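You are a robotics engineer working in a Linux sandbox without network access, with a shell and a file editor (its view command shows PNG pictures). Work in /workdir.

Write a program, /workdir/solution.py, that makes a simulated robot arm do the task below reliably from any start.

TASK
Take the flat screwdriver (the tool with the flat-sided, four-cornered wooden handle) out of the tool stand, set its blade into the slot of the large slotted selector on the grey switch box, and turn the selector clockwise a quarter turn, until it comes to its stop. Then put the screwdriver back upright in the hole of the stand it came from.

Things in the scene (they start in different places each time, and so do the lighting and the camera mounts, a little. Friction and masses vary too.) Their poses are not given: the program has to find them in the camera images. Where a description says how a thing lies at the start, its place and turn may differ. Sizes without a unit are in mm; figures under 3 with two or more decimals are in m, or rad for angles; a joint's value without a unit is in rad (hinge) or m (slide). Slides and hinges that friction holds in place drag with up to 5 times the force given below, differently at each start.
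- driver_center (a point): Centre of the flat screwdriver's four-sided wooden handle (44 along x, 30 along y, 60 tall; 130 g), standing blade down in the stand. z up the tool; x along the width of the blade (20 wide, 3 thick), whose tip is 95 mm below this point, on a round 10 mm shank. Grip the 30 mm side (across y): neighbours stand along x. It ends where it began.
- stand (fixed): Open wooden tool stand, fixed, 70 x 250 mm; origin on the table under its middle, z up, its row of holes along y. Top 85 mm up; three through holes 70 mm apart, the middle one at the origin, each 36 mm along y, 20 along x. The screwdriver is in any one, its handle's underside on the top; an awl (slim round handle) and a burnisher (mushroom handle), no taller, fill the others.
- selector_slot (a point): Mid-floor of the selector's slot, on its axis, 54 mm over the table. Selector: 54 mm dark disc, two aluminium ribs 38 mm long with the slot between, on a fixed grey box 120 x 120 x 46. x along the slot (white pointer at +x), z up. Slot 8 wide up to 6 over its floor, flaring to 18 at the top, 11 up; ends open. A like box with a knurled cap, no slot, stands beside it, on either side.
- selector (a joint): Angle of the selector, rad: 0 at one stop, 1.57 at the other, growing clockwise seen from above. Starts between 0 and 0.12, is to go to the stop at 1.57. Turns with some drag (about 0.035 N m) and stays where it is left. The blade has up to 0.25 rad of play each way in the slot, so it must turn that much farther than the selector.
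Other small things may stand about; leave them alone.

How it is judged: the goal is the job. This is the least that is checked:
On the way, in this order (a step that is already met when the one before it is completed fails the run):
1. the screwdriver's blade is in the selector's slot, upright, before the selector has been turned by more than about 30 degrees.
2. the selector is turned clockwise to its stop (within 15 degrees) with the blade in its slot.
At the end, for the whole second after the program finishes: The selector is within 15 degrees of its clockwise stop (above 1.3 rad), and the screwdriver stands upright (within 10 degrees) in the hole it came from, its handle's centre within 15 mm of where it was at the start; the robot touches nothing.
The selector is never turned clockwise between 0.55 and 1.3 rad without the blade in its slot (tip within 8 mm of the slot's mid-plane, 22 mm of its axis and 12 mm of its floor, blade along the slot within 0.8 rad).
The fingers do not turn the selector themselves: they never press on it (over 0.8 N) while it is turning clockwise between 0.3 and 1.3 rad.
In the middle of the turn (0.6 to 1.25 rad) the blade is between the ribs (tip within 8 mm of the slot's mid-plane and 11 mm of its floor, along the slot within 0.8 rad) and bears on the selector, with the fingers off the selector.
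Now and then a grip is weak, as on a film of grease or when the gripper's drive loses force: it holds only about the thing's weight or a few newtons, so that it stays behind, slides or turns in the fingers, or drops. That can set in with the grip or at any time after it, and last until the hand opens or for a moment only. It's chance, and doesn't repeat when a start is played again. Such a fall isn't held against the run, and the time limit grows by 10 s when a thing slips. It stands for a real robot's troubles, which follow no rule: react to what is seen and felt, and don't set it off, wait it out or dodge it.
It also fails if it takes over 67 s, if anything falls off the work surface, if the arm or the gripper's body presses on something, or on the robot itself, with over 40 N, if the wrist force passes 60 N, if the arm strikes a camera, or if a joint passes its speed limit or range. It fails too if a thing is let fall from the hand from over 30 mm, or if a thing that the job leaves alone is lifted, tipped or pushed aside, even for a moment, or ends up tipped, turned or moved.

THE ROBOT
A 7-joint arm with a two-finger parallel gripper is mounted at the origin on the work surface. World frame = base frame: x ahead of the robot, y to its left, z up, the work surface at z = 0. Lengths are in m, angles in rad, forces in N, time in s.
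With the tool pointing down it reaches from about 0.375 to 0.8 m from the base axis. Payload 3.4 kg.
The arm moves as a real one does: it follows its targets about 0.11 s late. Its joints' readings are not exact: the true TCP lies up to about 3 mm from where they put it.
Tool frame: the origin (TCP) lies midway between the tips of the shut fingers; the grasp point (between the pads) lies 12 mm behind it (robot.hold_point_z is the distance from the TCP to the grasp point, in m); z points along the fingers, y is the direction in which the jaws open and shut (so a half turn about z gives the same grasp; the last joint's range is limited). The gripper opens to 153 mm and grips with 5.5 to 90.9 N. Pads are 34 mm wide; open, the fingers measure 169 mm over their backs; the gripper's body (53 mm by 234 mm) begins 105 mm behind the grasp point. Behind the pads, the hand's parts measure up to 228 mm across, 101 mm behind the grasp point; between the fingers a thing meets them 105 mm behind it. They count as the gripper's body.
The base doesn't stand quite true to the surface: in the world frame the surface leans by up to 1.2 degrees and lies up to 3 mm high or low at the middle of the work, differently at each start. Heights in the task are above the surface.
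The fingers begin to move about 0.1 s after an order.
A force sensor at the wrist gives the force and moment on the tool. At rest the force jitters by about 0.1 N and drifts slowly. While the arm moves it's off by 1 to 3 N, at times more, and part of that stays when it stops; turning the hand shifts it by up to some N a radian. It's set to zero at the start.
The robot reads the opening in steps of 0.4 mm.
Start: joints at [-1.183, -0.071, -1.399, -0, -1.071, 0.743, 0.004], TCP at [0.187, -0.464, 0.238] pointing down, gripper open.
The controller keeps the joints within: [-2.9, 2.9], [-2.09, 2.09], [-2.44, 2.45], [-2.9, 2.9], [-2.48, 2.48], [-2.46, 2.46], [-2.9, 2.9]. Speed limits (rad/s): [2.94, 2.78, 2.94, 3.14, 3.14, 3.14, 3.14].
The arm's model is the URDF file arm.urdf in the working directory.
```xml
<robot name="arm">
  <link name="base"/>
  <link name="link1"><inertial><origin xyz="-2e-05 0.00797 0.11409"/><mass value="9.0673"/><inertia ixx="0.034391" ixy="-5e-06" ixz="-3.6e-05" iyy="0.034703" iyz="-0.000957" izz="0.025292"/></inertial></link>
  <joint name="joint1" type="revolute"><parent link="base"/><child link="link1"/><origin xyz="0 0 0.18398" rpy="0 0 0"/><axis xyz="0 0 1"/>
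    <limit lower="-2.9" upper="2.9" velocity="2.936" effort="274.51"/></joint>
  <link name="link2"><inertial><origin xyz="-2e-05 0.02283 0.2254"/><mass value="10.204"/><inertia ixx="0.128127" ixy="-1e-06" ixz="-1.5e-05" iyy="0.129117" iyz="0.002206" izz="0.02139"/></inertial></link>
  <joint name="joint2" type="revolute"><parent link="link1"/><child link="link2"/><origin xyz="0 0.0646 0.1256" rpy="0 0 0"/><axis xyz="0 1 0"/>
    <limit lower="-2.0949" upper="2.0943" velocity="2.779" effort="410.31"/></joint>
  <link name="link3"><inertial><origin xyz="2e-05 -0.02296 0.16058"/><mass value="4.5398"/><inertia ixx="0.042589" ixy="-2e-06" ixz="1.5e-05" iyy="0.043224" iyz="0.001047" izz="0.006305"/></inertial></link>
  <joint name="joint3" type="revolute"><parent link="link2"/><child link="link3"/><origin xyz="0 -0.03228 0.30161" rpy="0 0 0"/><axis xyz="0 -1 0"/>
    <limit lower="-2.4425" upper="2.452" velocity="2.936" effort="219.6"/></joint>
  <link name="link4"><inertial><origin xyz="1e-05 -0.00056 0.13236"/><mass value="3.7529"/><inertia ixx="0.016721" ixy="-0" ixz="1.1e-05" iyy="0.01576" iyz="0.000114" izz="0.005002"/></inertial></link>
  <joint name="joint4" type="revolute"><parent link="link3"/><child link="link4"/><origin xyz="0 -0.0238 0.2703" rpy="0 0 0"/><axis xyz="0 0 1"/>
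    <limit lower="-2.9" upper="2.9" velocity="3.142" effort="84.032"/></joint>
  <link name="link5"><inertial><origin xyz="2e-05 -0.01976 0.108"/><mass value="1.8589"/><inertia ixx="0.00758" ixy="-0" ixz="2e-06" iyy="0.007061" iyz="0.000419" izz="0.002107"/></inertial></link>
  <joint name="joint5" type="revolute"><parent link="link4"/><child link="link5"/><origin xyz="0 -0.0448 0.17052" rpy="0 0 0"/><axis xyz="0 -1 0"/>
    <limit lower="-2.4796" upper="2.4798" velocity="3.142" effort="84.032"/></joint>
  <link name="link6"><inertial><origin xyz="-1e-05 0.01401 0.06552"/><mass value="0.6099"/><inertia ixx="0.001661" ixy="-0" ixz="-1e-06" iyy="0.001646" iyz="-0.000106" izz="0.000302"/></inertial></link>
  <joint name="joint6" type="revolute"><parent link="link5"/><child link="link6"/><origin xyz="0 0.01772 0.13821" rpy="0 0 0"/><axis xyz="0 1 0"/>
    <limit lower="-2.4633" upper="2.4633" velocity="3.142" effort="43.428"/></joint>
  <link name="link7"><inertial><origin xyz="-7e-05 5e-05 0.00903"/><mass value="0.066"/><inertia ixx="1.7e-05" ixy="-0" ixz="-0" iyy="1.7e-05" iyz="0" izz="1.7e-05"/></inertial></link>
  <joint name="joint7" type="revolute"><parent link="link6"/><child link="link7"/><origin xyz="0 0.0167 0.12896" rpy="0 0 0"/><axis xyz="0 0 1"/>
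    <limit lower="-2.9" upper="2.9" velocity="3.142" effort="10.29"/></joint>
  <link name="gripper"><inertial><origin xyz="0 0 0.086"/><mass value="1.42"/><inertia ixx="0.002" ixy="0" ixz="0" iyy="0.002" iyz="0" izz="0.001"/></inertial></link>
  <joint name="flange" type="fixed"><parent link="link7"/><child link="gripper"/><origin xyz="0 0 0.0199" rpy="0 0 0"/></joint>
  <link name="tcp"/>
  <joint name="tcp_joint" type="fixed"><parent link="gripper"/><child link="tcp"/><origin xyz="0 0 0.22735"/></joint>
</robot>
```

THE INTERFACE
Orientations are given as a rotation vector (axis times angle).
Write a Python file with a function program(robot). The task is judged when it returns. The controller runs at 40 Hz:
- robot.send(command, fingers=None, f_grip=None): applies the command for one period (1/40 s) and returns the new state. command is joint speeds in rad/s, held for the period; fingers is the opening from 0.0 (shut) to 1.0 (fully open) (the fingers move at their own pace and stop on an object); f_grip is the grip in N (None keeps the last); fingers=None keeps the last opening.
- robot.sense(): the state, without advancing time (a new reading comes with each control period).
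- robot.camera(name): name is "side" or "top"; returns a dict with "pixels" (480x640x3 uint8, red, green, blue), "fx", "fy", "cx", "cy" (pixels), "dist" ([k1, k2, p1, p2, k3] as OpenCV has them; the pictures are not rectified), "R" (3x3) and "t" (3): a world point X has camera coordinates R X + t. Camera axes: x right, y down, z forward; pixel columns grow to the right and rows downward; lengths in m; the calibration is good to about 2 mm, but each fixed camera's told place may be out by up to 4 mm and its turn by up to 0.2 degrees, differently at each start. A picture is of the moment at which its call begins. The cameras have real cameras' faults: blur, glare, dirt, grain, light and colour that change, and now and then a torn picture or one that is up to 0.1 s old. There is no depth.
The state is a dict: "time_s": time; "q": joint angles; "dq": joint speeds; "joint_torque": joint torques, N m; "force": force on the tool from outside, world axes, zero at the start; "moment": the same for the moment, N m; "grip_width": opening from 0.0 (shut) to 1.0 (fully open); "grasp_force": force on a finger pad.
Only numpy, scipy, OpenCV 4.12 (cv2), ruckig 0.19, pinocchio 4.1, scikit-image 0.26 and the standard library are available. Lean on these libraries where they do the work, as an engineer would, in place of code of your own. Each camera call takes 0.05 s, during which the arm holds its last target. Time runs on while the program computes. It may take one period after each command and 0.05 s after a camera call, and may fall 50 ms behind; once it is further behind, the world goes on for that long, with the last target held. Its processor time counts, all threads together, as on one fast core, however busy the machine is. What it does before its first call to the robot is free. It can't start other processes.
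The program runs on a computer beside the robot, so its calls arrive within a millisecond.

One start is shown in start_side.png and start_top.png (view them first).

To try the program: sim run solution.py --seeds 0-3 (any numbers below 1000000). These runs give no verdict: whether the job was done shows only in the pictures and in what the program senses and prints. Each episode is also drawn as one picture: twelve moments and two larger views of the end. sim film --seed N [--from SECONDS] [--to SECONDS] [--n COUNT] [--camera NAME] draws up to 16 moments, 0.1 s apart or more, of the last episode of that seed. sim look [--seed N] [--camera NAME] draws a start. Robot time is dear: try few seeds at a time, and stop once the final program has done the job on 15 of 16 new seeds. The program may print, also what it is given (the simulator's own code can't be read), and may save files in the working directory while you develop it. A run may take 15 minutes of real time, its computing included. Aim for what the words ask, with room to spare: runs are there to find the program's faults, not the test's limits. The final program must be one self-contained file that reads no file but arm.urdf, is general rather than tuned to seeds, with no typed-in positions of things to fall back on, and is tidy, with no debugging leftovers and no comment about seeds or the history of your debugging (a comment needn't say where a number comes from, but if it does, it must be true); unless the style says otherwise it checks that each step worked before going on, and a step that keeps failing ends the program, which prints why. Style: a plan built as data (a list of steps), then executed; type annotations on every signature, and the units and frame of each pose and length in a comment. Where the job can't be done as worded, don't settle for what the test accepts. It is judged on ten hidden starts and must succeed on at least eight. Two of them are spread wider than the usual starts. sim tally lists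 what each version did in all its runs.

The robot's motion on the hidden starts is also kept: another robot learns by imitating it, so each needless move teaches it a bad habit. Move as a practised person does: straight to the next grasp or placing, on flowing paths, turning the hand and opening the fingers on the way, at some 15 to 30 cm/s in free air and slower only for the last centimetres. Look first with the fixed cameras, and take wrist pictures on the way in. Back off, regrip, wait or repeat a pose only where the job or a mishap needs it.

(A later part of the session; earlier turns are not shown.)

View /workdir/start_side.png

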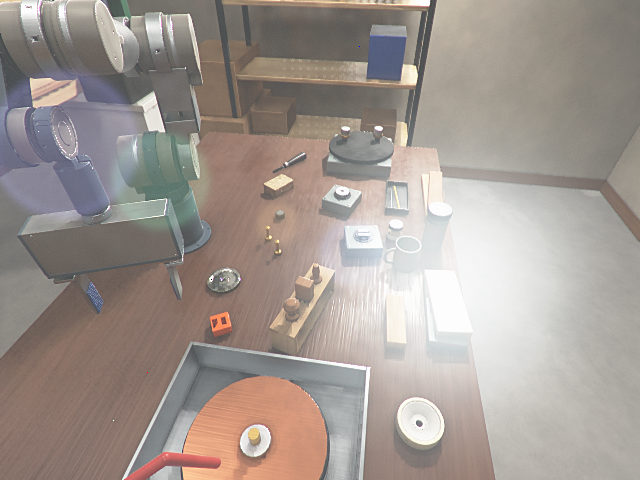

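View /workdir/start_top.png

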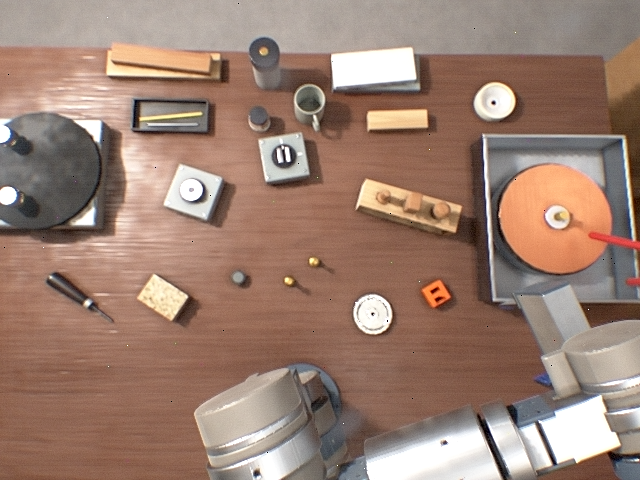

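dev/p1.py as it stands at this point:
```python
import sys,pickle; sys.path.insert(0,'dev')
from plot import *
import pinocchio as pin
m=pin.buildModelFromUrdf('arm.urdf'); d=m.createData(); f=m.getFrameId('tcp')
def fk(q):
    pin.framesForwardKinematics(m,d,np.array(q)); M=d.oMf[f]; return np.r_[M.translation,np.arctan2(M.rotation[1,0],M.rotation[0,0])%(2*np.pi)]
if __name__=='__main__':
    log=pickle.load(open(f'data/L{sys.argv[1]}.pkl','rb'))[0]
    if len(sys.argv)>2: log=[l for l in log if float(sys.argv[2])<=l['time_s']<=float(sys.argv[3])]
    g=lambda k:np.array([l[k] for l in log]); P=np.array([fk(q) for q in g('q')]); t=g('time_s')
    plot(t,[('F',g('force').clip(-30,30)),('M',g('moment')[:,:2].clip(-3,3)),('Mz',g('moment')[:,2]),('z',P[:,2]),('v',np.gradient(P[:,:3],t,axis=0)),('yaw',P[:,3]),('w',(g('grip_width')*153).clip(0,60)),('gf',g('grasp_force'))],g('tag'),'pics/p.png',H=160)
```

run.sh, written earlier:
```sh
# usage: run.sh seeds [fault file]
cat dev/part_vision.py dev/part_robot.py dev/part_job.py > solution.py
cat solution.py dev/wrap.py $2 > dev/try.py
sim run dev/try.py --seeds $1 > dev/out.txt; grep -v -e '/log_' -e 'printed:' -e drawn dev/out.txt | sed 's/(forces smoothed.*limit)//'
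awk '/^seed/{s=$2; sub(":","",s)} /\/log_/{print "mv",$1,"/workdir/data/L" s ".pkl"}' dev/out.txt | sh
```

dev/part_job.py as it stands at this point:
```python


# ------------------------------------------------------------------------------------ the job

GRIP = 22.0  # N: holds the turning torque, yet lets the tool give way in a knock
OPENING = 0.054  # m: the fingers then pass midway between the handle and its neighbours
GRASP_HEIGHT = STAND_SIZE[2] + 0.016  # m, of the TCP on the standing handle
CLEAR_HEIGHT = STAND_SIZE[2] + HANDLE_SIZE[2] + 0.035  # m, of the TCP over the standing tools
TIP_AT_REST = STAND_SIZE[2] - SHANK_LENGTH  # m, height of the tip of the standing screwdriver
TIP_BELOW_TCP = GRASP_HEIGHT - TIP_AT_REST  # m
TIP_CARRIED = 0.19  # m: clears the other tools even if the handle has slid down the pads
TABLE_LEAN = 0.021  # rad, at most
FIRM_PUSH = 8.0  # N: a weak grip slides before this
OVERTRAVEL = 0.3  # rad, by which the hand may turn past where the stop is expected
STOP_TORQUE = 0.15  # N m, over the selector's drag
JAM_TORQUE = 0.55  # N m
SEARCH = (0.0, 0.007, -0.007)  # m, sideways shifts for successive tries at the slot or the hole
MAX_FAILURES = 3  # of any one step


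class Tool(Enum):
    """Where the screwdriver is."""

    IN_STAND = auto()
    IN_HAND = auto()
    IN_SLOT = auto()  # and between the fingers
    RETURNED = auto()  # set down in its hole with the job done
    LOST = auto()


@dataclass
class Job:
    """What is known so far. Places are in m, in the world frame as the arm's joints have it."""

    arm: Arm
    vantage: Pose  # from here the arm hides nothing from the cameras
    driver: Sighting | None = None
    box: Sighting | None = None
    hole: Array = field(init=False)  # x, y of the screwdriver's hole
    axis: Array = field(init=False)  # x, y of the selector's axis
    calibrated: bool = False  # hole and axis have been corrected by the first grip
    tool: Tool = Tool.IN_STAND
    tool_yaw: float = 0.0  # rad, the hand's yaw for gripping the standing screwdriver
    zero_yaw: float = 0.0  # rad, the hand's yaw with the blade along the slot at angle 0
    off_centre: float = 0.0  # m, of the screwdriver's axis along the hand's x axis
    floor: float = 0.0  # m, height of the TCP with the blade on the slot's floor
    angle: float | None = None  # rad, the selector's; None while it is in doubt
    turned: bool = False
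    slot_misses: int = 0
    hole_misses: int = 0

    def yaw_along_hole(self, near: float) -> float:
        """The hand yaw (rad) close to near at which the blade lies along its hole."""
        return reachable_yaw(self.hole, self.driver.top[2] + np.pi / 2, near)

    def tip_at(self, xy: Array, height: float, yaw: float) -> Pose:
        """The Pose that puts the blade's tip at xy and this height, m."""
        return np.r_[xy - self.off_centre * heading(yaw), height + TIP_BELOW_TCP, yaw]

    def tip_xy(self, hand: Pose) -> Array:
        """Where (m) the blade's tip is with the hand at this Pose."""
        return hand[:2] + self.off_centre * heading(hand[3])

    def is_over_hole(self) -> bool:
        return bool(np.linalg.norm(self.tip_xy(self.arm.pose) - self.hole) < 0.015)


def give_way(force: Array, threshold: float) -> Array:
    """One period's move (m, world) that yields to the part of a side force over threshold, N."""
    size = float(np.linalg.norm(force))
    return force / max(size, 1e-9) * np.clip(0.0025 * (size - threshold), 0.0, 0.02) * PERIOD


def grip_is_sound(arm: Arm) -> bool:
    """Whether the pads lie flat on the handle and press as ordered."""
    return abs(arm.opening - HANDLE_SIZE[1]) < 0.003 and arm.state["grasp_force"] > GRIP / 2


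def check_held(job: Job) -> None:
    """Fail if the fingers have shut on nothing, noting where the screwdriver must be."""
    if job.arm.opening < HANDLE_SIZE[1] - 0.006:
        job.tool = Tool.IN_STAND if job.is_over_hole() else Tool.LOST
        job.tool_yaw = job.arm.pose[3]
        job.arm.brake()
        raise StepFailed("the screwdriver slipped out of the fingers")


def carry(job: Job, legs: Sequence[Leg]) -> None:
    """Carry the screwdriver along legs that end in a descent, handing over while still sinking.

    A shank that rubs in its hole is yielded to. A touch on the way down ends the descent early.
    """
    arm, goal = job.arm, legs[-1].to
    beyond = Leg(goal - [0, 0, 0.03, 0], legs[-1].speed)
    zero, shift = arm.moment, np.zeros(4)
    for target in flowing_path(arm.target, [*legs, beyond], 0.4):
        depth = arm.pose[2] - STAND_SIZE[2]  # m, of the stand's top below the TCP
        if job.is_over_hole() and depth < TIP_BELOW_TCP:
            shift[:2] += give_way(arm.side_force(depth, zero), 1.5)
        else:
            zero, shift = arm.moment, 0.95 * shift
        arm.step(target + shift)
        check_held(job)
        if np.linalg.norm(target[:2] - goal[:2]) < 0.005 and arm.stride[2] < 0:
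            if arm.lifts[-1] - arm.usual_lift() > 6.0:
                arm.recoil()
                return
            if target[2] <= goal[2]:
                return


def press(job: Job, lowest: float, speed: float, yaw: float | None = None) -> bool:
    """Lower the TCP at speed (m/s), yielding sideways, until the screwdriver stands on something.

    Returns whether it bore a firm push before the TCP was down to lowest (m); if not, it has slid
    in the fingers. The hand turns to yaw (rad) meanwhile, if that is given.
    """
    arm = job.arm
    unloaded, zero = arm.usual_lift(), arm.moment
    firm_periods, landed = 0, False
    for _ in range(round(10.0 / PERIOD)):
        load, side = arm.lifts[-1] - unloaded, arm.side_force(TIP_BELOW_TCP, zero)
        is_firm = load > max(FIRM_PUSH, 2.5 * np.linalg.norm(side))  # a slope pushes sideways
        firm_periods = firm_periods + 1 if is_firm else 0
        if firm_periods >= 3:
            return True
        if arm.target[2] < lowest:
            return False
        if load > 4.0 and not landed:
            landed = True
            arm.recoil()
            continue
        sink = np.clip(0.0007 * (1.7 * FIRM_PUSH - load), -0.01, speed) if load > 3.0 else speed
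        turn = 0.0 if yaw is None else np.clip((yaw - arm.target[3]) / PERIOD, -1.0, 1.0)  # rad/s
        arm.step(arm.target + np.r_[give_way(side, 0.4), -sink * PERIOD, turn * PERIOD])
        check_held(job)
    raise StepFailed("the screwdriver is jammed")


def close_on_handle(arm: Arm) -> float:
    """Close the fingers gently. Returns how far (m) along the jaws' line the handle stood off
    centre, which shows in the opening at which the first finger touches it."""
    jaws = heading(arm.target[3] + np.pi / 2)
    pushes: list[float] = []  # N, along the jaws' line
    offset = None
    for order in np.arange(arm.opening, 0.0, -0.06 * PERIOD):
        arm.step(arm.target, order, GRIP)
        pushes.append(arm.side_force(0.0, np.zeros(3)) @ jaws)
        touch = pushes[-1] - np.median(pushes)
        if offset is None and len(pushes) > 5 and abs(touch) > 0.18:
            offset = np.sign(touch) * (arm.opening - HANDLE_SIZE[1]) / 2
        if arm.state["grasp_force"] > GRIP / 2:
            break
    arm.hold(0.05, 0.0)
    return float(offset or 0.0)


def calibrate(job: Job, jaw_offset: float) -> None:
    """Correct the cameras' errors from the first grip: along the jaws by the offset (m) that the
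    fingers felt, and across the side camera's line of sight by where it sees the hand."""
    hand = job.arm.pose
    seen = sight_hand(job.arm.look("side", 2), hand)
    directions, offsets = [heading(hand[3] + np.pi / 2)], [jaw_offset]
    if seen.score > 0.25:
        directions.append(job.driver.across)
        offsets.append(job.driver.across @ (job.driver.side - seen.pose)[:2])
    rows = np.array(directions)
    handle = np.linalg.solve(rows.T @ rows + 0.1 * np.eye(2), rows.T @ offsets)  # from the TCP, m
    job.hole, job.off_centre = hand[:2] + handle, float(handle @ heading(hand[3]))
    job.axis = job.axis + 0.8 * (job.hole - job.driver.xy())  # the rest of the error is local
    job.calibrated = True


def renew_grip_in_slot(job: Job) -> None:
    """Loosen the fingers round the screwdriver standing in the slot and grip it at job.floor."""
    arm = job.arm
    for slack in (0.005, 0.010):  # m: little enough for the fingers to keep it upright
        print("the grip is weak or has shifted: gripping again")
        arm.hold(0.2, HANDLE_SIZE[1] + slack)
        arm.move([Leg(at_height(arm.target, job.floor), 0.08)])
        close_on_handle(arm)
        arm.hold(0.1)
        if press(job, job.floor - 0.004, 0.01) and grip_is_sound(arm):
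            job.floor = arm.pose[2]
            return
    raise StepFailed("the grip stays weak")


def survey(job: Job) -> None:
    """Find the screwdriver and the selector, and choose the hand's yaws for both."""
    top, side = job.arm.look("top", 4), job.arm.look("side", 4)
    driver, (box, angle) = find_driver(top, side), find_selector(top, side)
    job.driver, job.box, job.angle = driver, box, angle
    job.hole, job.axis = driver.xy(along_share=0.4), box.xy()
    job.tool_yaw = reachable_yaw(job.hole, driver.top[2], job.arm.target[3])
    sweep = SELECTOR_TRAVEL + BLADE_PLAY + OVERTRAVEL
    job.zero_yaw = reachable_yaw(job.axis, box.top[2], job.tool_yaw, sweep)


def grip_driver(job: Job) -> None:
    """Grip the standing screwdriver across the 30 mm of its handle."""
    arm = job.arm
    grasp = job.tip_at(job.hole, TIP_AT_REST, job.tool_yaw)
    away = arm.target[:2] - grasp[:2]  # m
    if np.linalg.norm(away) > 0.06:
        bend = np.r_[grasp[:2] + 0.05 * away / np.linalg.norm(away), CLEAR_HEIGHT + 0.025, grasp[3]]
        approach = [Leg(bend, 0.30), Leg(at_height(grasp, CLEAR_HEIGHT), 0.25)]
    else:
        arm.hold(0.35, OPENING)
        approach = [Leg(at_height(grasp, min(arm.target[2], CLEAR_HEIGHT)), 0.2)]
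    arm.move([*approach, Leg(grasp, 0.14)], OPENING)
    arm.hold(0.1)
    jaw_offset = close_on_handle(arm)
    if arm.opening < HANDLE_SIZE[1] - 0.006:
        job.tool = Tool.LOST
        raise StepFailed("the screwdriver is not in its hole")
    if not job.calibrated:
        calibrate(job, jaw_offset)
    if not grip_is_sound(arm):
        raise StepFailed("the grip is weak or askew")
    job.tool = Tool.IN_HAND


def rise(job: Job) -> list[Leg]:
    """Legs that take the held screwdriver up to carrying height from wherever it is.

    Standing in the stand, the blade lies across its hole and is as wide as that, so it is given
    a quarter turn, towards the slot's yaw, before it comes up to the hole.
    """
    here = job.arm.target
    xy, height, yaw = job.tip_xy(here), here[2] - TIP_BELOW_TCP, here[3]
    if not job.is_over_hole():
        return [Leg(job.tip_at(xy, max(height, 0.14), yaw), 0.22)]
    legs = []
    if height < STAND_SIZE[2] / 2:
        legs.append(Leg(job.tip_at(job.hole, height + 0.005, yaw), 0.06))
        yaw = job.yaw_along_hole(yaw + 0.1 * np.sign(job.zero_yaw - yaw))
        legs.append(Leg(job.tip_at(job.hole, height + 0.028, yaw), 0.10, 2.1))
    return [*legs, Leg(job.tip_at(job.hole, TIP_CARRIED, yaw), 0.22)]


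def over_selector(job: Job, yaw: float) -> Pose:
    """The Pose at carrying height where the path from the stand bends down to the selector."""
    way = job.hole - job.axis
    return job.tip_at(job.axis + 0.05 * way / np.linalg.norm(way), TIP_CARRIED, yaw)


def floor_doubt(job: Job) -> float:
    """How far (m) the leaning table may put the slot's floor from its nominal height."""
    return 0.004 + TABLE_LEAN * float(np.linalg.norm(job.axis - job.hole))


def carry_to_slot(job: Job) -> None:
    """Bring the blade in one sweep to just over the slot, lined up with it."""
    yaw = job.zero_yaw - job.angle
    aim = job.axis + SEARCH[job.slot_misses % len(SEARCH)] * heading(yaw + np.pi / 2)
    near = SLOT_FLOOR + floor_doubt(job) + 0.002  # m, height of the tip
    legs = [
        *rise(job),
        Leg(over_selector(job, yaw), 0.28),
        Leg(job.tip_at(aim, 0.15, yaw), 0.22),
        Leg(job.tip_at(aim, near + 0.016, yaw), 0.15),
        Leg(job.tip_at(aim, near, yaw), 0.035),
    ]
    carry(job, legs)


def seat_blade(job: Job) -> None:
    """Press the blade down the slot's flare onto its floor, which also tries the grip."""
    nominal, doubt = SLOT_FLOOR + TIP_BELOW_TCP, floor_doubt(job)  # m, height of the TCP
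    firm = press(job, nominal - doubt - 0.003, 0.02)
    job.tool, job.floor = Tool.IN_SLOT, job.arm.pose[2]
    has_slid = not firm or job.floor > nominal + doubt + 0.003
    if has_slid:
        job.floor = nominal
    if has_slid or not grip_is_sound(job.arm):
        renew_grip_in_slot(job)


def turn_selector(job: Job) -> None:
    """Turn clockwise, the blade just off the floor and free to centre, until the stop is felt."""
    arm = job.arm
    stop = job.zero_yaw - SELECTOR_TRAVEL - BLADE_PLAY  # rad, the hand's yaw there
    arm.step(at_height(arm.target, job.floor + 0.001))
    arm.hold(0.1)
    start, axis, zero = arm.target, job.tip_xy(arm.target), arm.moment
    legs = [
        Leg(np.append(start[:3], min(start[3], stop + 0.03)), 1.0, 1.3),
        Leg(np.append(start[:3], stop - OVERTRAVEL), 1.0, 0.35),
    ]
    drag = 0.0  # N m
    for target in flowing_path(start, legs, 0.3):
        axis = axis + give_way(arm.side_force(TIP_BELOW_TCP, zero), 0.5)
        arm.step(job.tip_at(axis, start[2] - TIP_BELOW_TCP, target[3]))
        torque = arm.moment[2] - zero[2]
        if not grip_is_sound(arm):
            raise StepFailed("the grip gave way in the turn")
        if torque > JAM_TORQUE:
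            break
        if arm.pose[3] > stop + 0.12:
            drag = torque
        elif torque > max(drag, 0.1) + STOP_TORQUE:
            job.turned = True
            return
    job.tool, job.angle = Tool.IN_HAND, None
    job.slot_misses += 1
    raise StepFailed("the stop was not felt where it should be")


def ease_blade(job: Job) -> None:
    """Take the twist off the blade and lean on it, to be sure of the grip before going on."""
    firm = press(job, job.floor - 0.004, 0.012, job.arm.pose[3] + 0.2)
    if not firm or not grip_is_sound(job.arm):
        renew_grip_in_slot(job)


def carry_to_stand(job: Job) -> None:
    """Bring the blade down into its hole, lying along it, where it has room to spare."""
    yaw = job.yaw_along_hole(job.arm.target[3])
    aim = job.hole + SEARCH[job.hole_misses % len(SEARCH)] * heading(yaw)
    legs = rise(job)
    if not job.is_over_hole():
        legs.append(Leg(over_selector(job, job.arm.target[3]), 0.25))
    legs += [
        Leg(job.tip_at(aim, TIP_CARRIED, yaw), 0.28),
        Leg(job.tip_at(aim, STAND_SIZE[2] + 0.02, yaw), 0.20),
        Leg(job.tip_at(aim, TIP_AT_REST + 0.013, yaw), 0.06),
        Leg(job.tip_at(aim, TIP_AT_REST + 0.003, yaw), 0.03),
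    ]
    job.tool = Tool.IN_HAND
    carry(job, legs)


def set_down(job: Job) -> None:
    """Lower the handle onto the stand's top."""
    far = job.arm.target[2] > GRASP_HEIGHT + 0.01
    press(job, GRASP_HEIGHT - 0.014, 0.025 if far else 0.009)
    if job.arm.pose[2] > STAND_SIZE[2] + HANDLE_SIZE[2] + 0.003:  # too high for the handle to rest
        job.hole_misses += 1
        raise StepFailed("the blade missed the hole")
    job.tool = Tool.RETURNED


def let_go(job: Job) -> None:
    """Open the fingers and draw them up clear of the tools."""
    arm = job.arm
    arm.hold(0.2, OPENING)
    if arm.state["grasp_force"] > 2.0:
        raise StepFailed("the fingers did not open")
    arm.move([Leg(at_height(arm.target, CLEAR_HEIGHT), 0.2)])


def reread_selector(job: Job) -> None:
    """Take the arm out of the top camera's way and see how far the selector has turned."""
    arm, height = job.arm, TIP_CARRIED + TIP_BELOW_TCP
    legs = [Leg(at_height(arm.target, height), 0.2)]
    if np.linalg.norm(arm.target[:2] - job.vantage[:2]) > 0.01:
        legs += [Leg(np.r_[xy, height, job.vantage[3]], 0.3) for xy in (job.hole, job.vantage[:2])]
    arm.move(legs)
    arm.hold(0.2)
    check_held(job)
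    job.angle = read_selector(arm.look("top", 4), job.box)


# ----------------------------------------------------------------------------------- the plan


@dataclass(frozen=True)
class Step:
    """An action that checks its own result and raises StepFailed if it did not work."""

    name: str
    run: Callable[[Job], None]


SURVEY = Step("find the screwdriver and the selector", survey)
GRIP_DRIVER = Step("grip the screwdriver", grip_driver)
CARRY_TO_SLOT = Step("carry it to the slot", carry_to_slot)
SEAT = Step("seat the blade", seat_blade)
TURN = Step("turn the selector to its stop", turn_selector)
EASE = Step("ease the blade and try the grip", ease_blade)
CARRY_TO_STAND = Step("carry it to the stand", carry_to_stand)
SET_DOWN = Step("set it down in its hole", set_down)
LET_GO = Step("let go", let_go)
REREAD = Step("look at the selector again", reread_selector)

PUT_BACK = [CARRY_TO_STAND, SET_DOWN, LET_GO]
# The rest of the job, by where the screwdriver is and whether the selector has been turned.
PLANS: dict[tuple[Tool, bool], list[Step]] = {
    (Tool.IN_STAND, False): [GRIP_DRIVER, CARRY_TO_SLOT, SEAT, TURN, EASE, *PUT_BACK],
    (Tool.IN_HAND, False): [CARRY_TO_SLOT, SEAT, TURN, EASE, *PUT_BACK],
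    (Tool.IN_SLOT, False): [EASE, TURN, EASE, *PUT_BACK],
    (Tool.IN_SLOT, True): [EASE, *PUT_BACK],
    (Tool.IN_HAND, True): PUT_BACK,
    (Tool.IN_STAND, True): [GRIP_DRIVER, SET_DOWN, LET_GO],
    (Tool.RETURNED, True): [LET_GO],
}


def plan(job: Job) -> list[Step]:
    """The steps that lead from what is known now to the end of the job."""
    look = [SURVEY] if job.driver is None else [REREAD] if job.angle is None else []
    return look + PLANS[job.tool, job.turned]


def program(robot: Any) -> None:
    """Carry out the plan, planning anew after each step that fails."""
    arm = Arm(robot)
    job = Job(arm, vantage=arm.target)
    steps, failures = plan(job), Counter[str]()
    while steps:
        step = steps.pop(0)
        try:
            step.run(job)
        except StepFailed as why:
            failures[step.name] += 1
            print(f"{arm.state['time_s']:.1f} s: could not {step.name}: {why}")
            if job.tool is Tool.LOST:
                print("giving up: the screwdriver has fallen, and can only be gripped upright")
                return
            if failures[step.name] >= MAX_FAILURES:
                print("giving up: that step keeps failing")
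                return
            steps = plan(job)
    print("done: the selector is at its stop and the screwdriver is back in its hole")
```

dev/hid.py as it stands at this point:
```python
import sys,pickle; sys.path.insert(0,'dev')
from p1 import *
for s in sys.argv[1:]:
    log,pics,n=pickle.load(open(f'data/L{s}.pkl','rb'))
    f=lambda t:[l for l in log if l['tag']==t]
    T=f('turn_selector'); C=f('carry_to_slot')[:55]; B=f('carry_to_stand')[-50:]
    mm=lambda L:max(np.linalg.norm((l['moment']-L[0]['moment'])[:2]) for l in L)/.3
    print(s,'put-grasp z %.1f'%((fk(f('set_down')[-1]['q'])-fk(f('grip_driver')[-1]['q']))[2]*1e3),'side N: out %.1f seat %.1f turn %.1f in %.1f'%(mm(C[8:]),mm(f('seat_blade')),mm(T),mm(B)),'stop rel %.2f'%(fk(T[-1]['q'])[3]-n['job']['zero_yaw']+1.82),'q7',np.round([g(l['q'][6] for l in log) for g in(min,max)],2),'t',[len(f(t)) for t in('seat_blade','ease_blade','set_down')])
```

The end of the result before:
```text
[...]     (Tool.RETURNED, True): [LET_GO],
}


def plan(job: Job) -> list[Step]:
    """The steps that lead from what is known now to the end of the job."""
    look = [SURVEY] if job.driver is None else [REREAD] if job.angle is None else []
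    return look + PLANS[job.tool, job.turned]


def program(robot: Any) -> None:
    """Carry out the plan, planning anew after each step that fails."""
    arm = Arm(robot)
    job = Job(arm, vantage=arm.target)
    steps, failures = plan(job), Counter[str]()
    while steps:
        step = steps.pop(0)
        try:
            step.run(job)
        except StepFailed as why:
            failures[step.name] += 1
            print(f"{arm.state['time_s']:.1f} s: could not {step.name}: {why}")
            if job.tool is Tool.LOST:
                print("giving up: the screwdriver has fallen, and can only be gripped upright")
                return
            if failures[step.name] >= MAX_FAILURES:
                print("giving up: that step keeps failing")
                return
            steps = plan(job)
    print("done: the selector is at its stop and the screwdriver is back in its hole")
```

```bash
cd /workdir; python - <<'E'
def sub(s,a,b):
    assert a in s,a
    return s.replace(a,b)
j=open('dev/part_job.py').read()
j=sub(j,'''    if not job.calibrated:
        calibrate(job, jaw_offset)
    if not grip_is_sound(arm):
''','''    firm = press(job, GRASP_HEIGHT - 0.004, 0.015)
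    arm.step(grasp)
    arm.hold(0.05)
    if not job.calibrated:
        calibrate(job, jaw_offset)
    if not firm or not grip_is_sound(arm):
''')
j=sub(j,'"""Grip the standing screwdriver across the 30 mm of its handle."""','"""Grip the standing screwdriver across the 30 mm of its handle, and try the grip."""')
j=sub(j,"        if load > 4.0 and not landed:\n","        landed = landed and load > 2.0\n        if load > 4.0 and not landed:\n")
j=sub(j,"    arm.hold(0.05, 0.0)\n    return","    arm.hold(PERIOD, 0.0)\n    return")
open('dev/part_job.py','w').write(j)
E
cat > dev/f7.py <<'E'
def FAULT(s,tag,t,fingers,f):
    if tag=='grip_driver' and not s.mem.get('done'):
        if fingers==0: s.mem['on']=1
        if s.mem.get('on'):
            if fingers>.04/.153: s.mem['done']=1
            else: return .0303/.153,f
    return fingers,f
E
sh dev/run.sh 40 dev/f7.py; sh dev/run.sh 41-42; python dev/hid.py 41 42; python dev/p1.py 41
```

View /workdir/pics/p.png

```text
seed 40: ran (22.5 s, 0.3 s of it while the program computed)
  peaks : {'wrist_N': 16.17, 'joint_speed': 0.66}
    4.6 s: could not grip the screwdriver: the grip is weak or askew
    done: the selector is at its stop and the screwdriver is back in its hole
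    corr [1.616 0.276] offc -1.2 floor 49.8 gf [20]
1 run
seed 41: ran (17.71 s, 0.28 s of it while the program computed)
  peaks : {'wrist_N': 15.41, 'joint_speed': 0.67}
    done: the selector is at its stop and the screwdriver is back in its hole
    corr [ 2.282 -1.813] offc -1.6 floor 50.7 gf [20]
seed 42: ran (18.04 s, 0.29 s of it while the program computed)
  peaks : {'wrist_N': 18.73, 'joint_speed': 0.66}
    done: the selector is at its stop and the screwdriver is back in its hole
    corr [-0.117 -1.099] offc 1.3 floor 57.2 gf [20]
2 run
41 put-grasp z 0.2 side N: out 0.2 seat 2.3 turn 4.7 in 0.1 stop rel -0.12 q7 [-2.13  1.65] t [37, 13, 17]
42 put-grasp z 0.1 side N: out 0.2 seat 3.5 turn 6.1 in 0.1 stop rel -0.14 q7 [-0.72  1.89] t [24, 24, 17]
```

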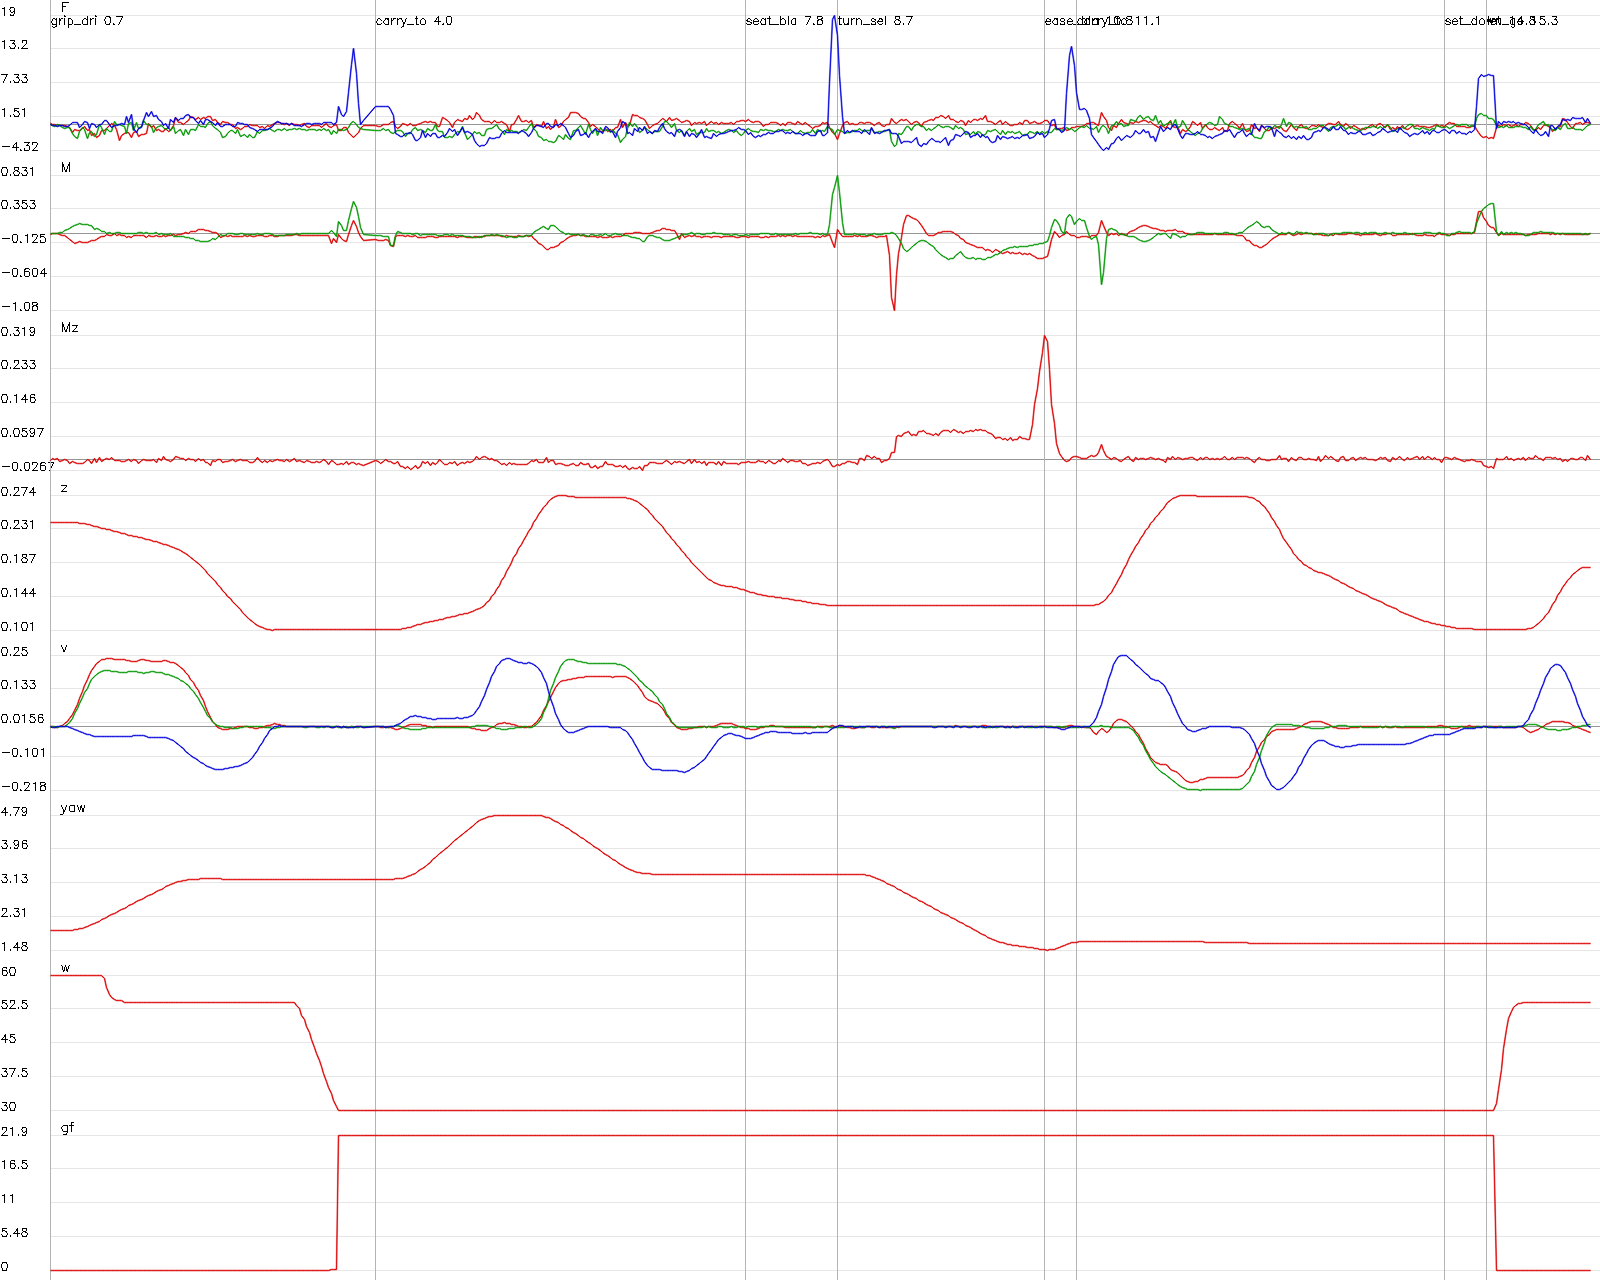

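```bash
cd /workdir; python - <<'E'
import ast,re
src=open('solution.py').read(); t=ast.parse(src)
for n in ast.walk(t):
    if isinstance(n,ast.FunctionDef):
        if n.returns is None or any(a.annotation is None and a.arg!='self' for a in n.args.args): print('unannotated',n.name)
names=[n.name for n in ast.walk(t) if isinstance(n,(ast.FunctionDef,ast.ClassDef))]+re.findall(r'^([A-Z_]+) =',src,re.M)
print('unused',[n for n in names if len(re.findall(r'\b'+n+r'\b',src))<2], max(map(len,src.splitlines())))
E
sed -n 1,60p solution.py; sim run solution.py --seeds 5000-5007 | grep -v -e drawn -e printed: | sed 's/(forces smoothed.*limit)//'
```

```text
unused ['program'] 100
"""Turn the slotted selector with the flat screwdriver, then put the screwdriver back.

Units are m, rad, s, N and N m. Unless a comment says otherwise, positions are in the world
(base) frame and yaws are counter-clockwise about its z axis.
"""
from __future__ import annotations

import itertools
from collections import Counter
from collections.abc import Callable, Sequence
from dataclasses import dataclass, field
from enum import Enum, auto
from typing import Any

import cv2
import numpy as np
import pinocchio as pin
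from numpy.typing import NDArray

Array = NDArray[np.floating]
Edges = tuple[Array, Array]  # points (m) and unit directions of edges, object frame
Model = Callable[[Array], Edges]  # camera position (m, object frame) -> the edges it sees
Scorer = Callable[[Array], Array]  # planar poses (x m, y m, yaw rad), one a row -> their scores

cv2.setNumThreads(1)

# Sizes, m, each along the x, y, z of the thing's own frame; heights are above the table.
STAND_SIZE = (0.070, 0.250, 0.085)
HOLE_PITCH = 0.070
HANDLE_SIZE = (0.044, 0.030, 0.060)
SHANK_LENGTH = 0.065  # from the handle's underside to the blade's tip
BOX_SIZE = (0.120, 0.120, 0.046)
COLLAR_RADIUS = 0.033  # the dark ring under the selector, on the box's lid
SLOT_FLOOR = 0.054
RIB_HEIGHT = 0.011
BODY_SIZE = (0.053, 0.234, 0.102)  # the gripper's body
BODY_ABOVE_TCP = 0.124  # its lower edge as the cameras see it
REACH = (0.32, 0.85)  # distances from the base axis within which things are sought
CAMERAS_DIFFER = (0.012, 0.024, 0.0)  # how far they may disagree in x m, y m, yaw rad
SELECTOR_TRAVEL = np.pi / 2  # rad
BLADE_PLAY = 0.25  # rad, each way


class StepFailed(Exception):
    """A step's check did not pass; the message says why."""


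def wrap(angle: float, period: float) -> float:
    """The angle (rad) brought within half a period of zero."""
    return (angle + period / 2) % period - period / 2


def heading(yaw: float | Array) -> Array:
    """The horizontal unit vector (x, y) at this yaw (rad)."""
    return np.array([np.cos(yaw), np.sin(yaw)])


def rot_z(yaw: float) -> Array:
    """The matrix of a turn by yaw (rad) about z."""
    return pin.rpy.rpyToMatrix(0.0, 0.0, float(yaw))
seed 5000: ran (19.37 s, 0.29 s of it while the program computed)
  peaks : {'wrist_N': 17.67, 'joint_speed': 0.66}
    done: the selector is at its stop and the screwdriver is back in its hole
seed 5001: ran (19.05 s, 0.3 s of it while the program computed)
  peaks : {'wrist_N': 18.77, 'joint_speed': 0.66}
    done: the selector is at its stop and the screwdriver is back in its hole
seed 5002: ran (17.87 s, 0.3 s of it while the program computed)
  peaks : {'wrist_N': 18.97, 'joint_speed': 0.66}
    done: the selector is at its stop and the screwdriver is back in its hole
seed 5003: ran (17.85 s, 0.28 s of it while the program computed)
  peaks : {'wrist_N': 20.15, 'joint_speed': 0.71}
    done: the selector is at its stop and the screwdriver is back in its hole
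seed 5004: ran (19.13 s, 0.31 s of it while the program computed)
  peaks : {'wrist_N': 20.27, 'joint_speed': 0.66}
    done: the selector is at its stop and the screwdriver is back in its hole
seed 5005: ran (19.84 s, 0.29 s of it while the program computed)
  peaks : {'wrist_N': 18.2, 'joint_speed': 0.66}
    done: the selector is at its stop and the screwdriver is back in its hole
seed 5006: ran (17.88 s, 0.28 s of it while the program computed)
  peaks : {'wrist_N': 20.59, 'joint_speed': 0.66}
    done: the selector is at its stop and the screwdriver is back in its hole
seed 5007: ran (20.87 s, 0.28 s of it while the program computed)
  peaks : {'wrist_N': 17.77, 'joint_speed': 0.66}
    done: the selector is at its stop and the screwdriver is back in its hole
8 run
```

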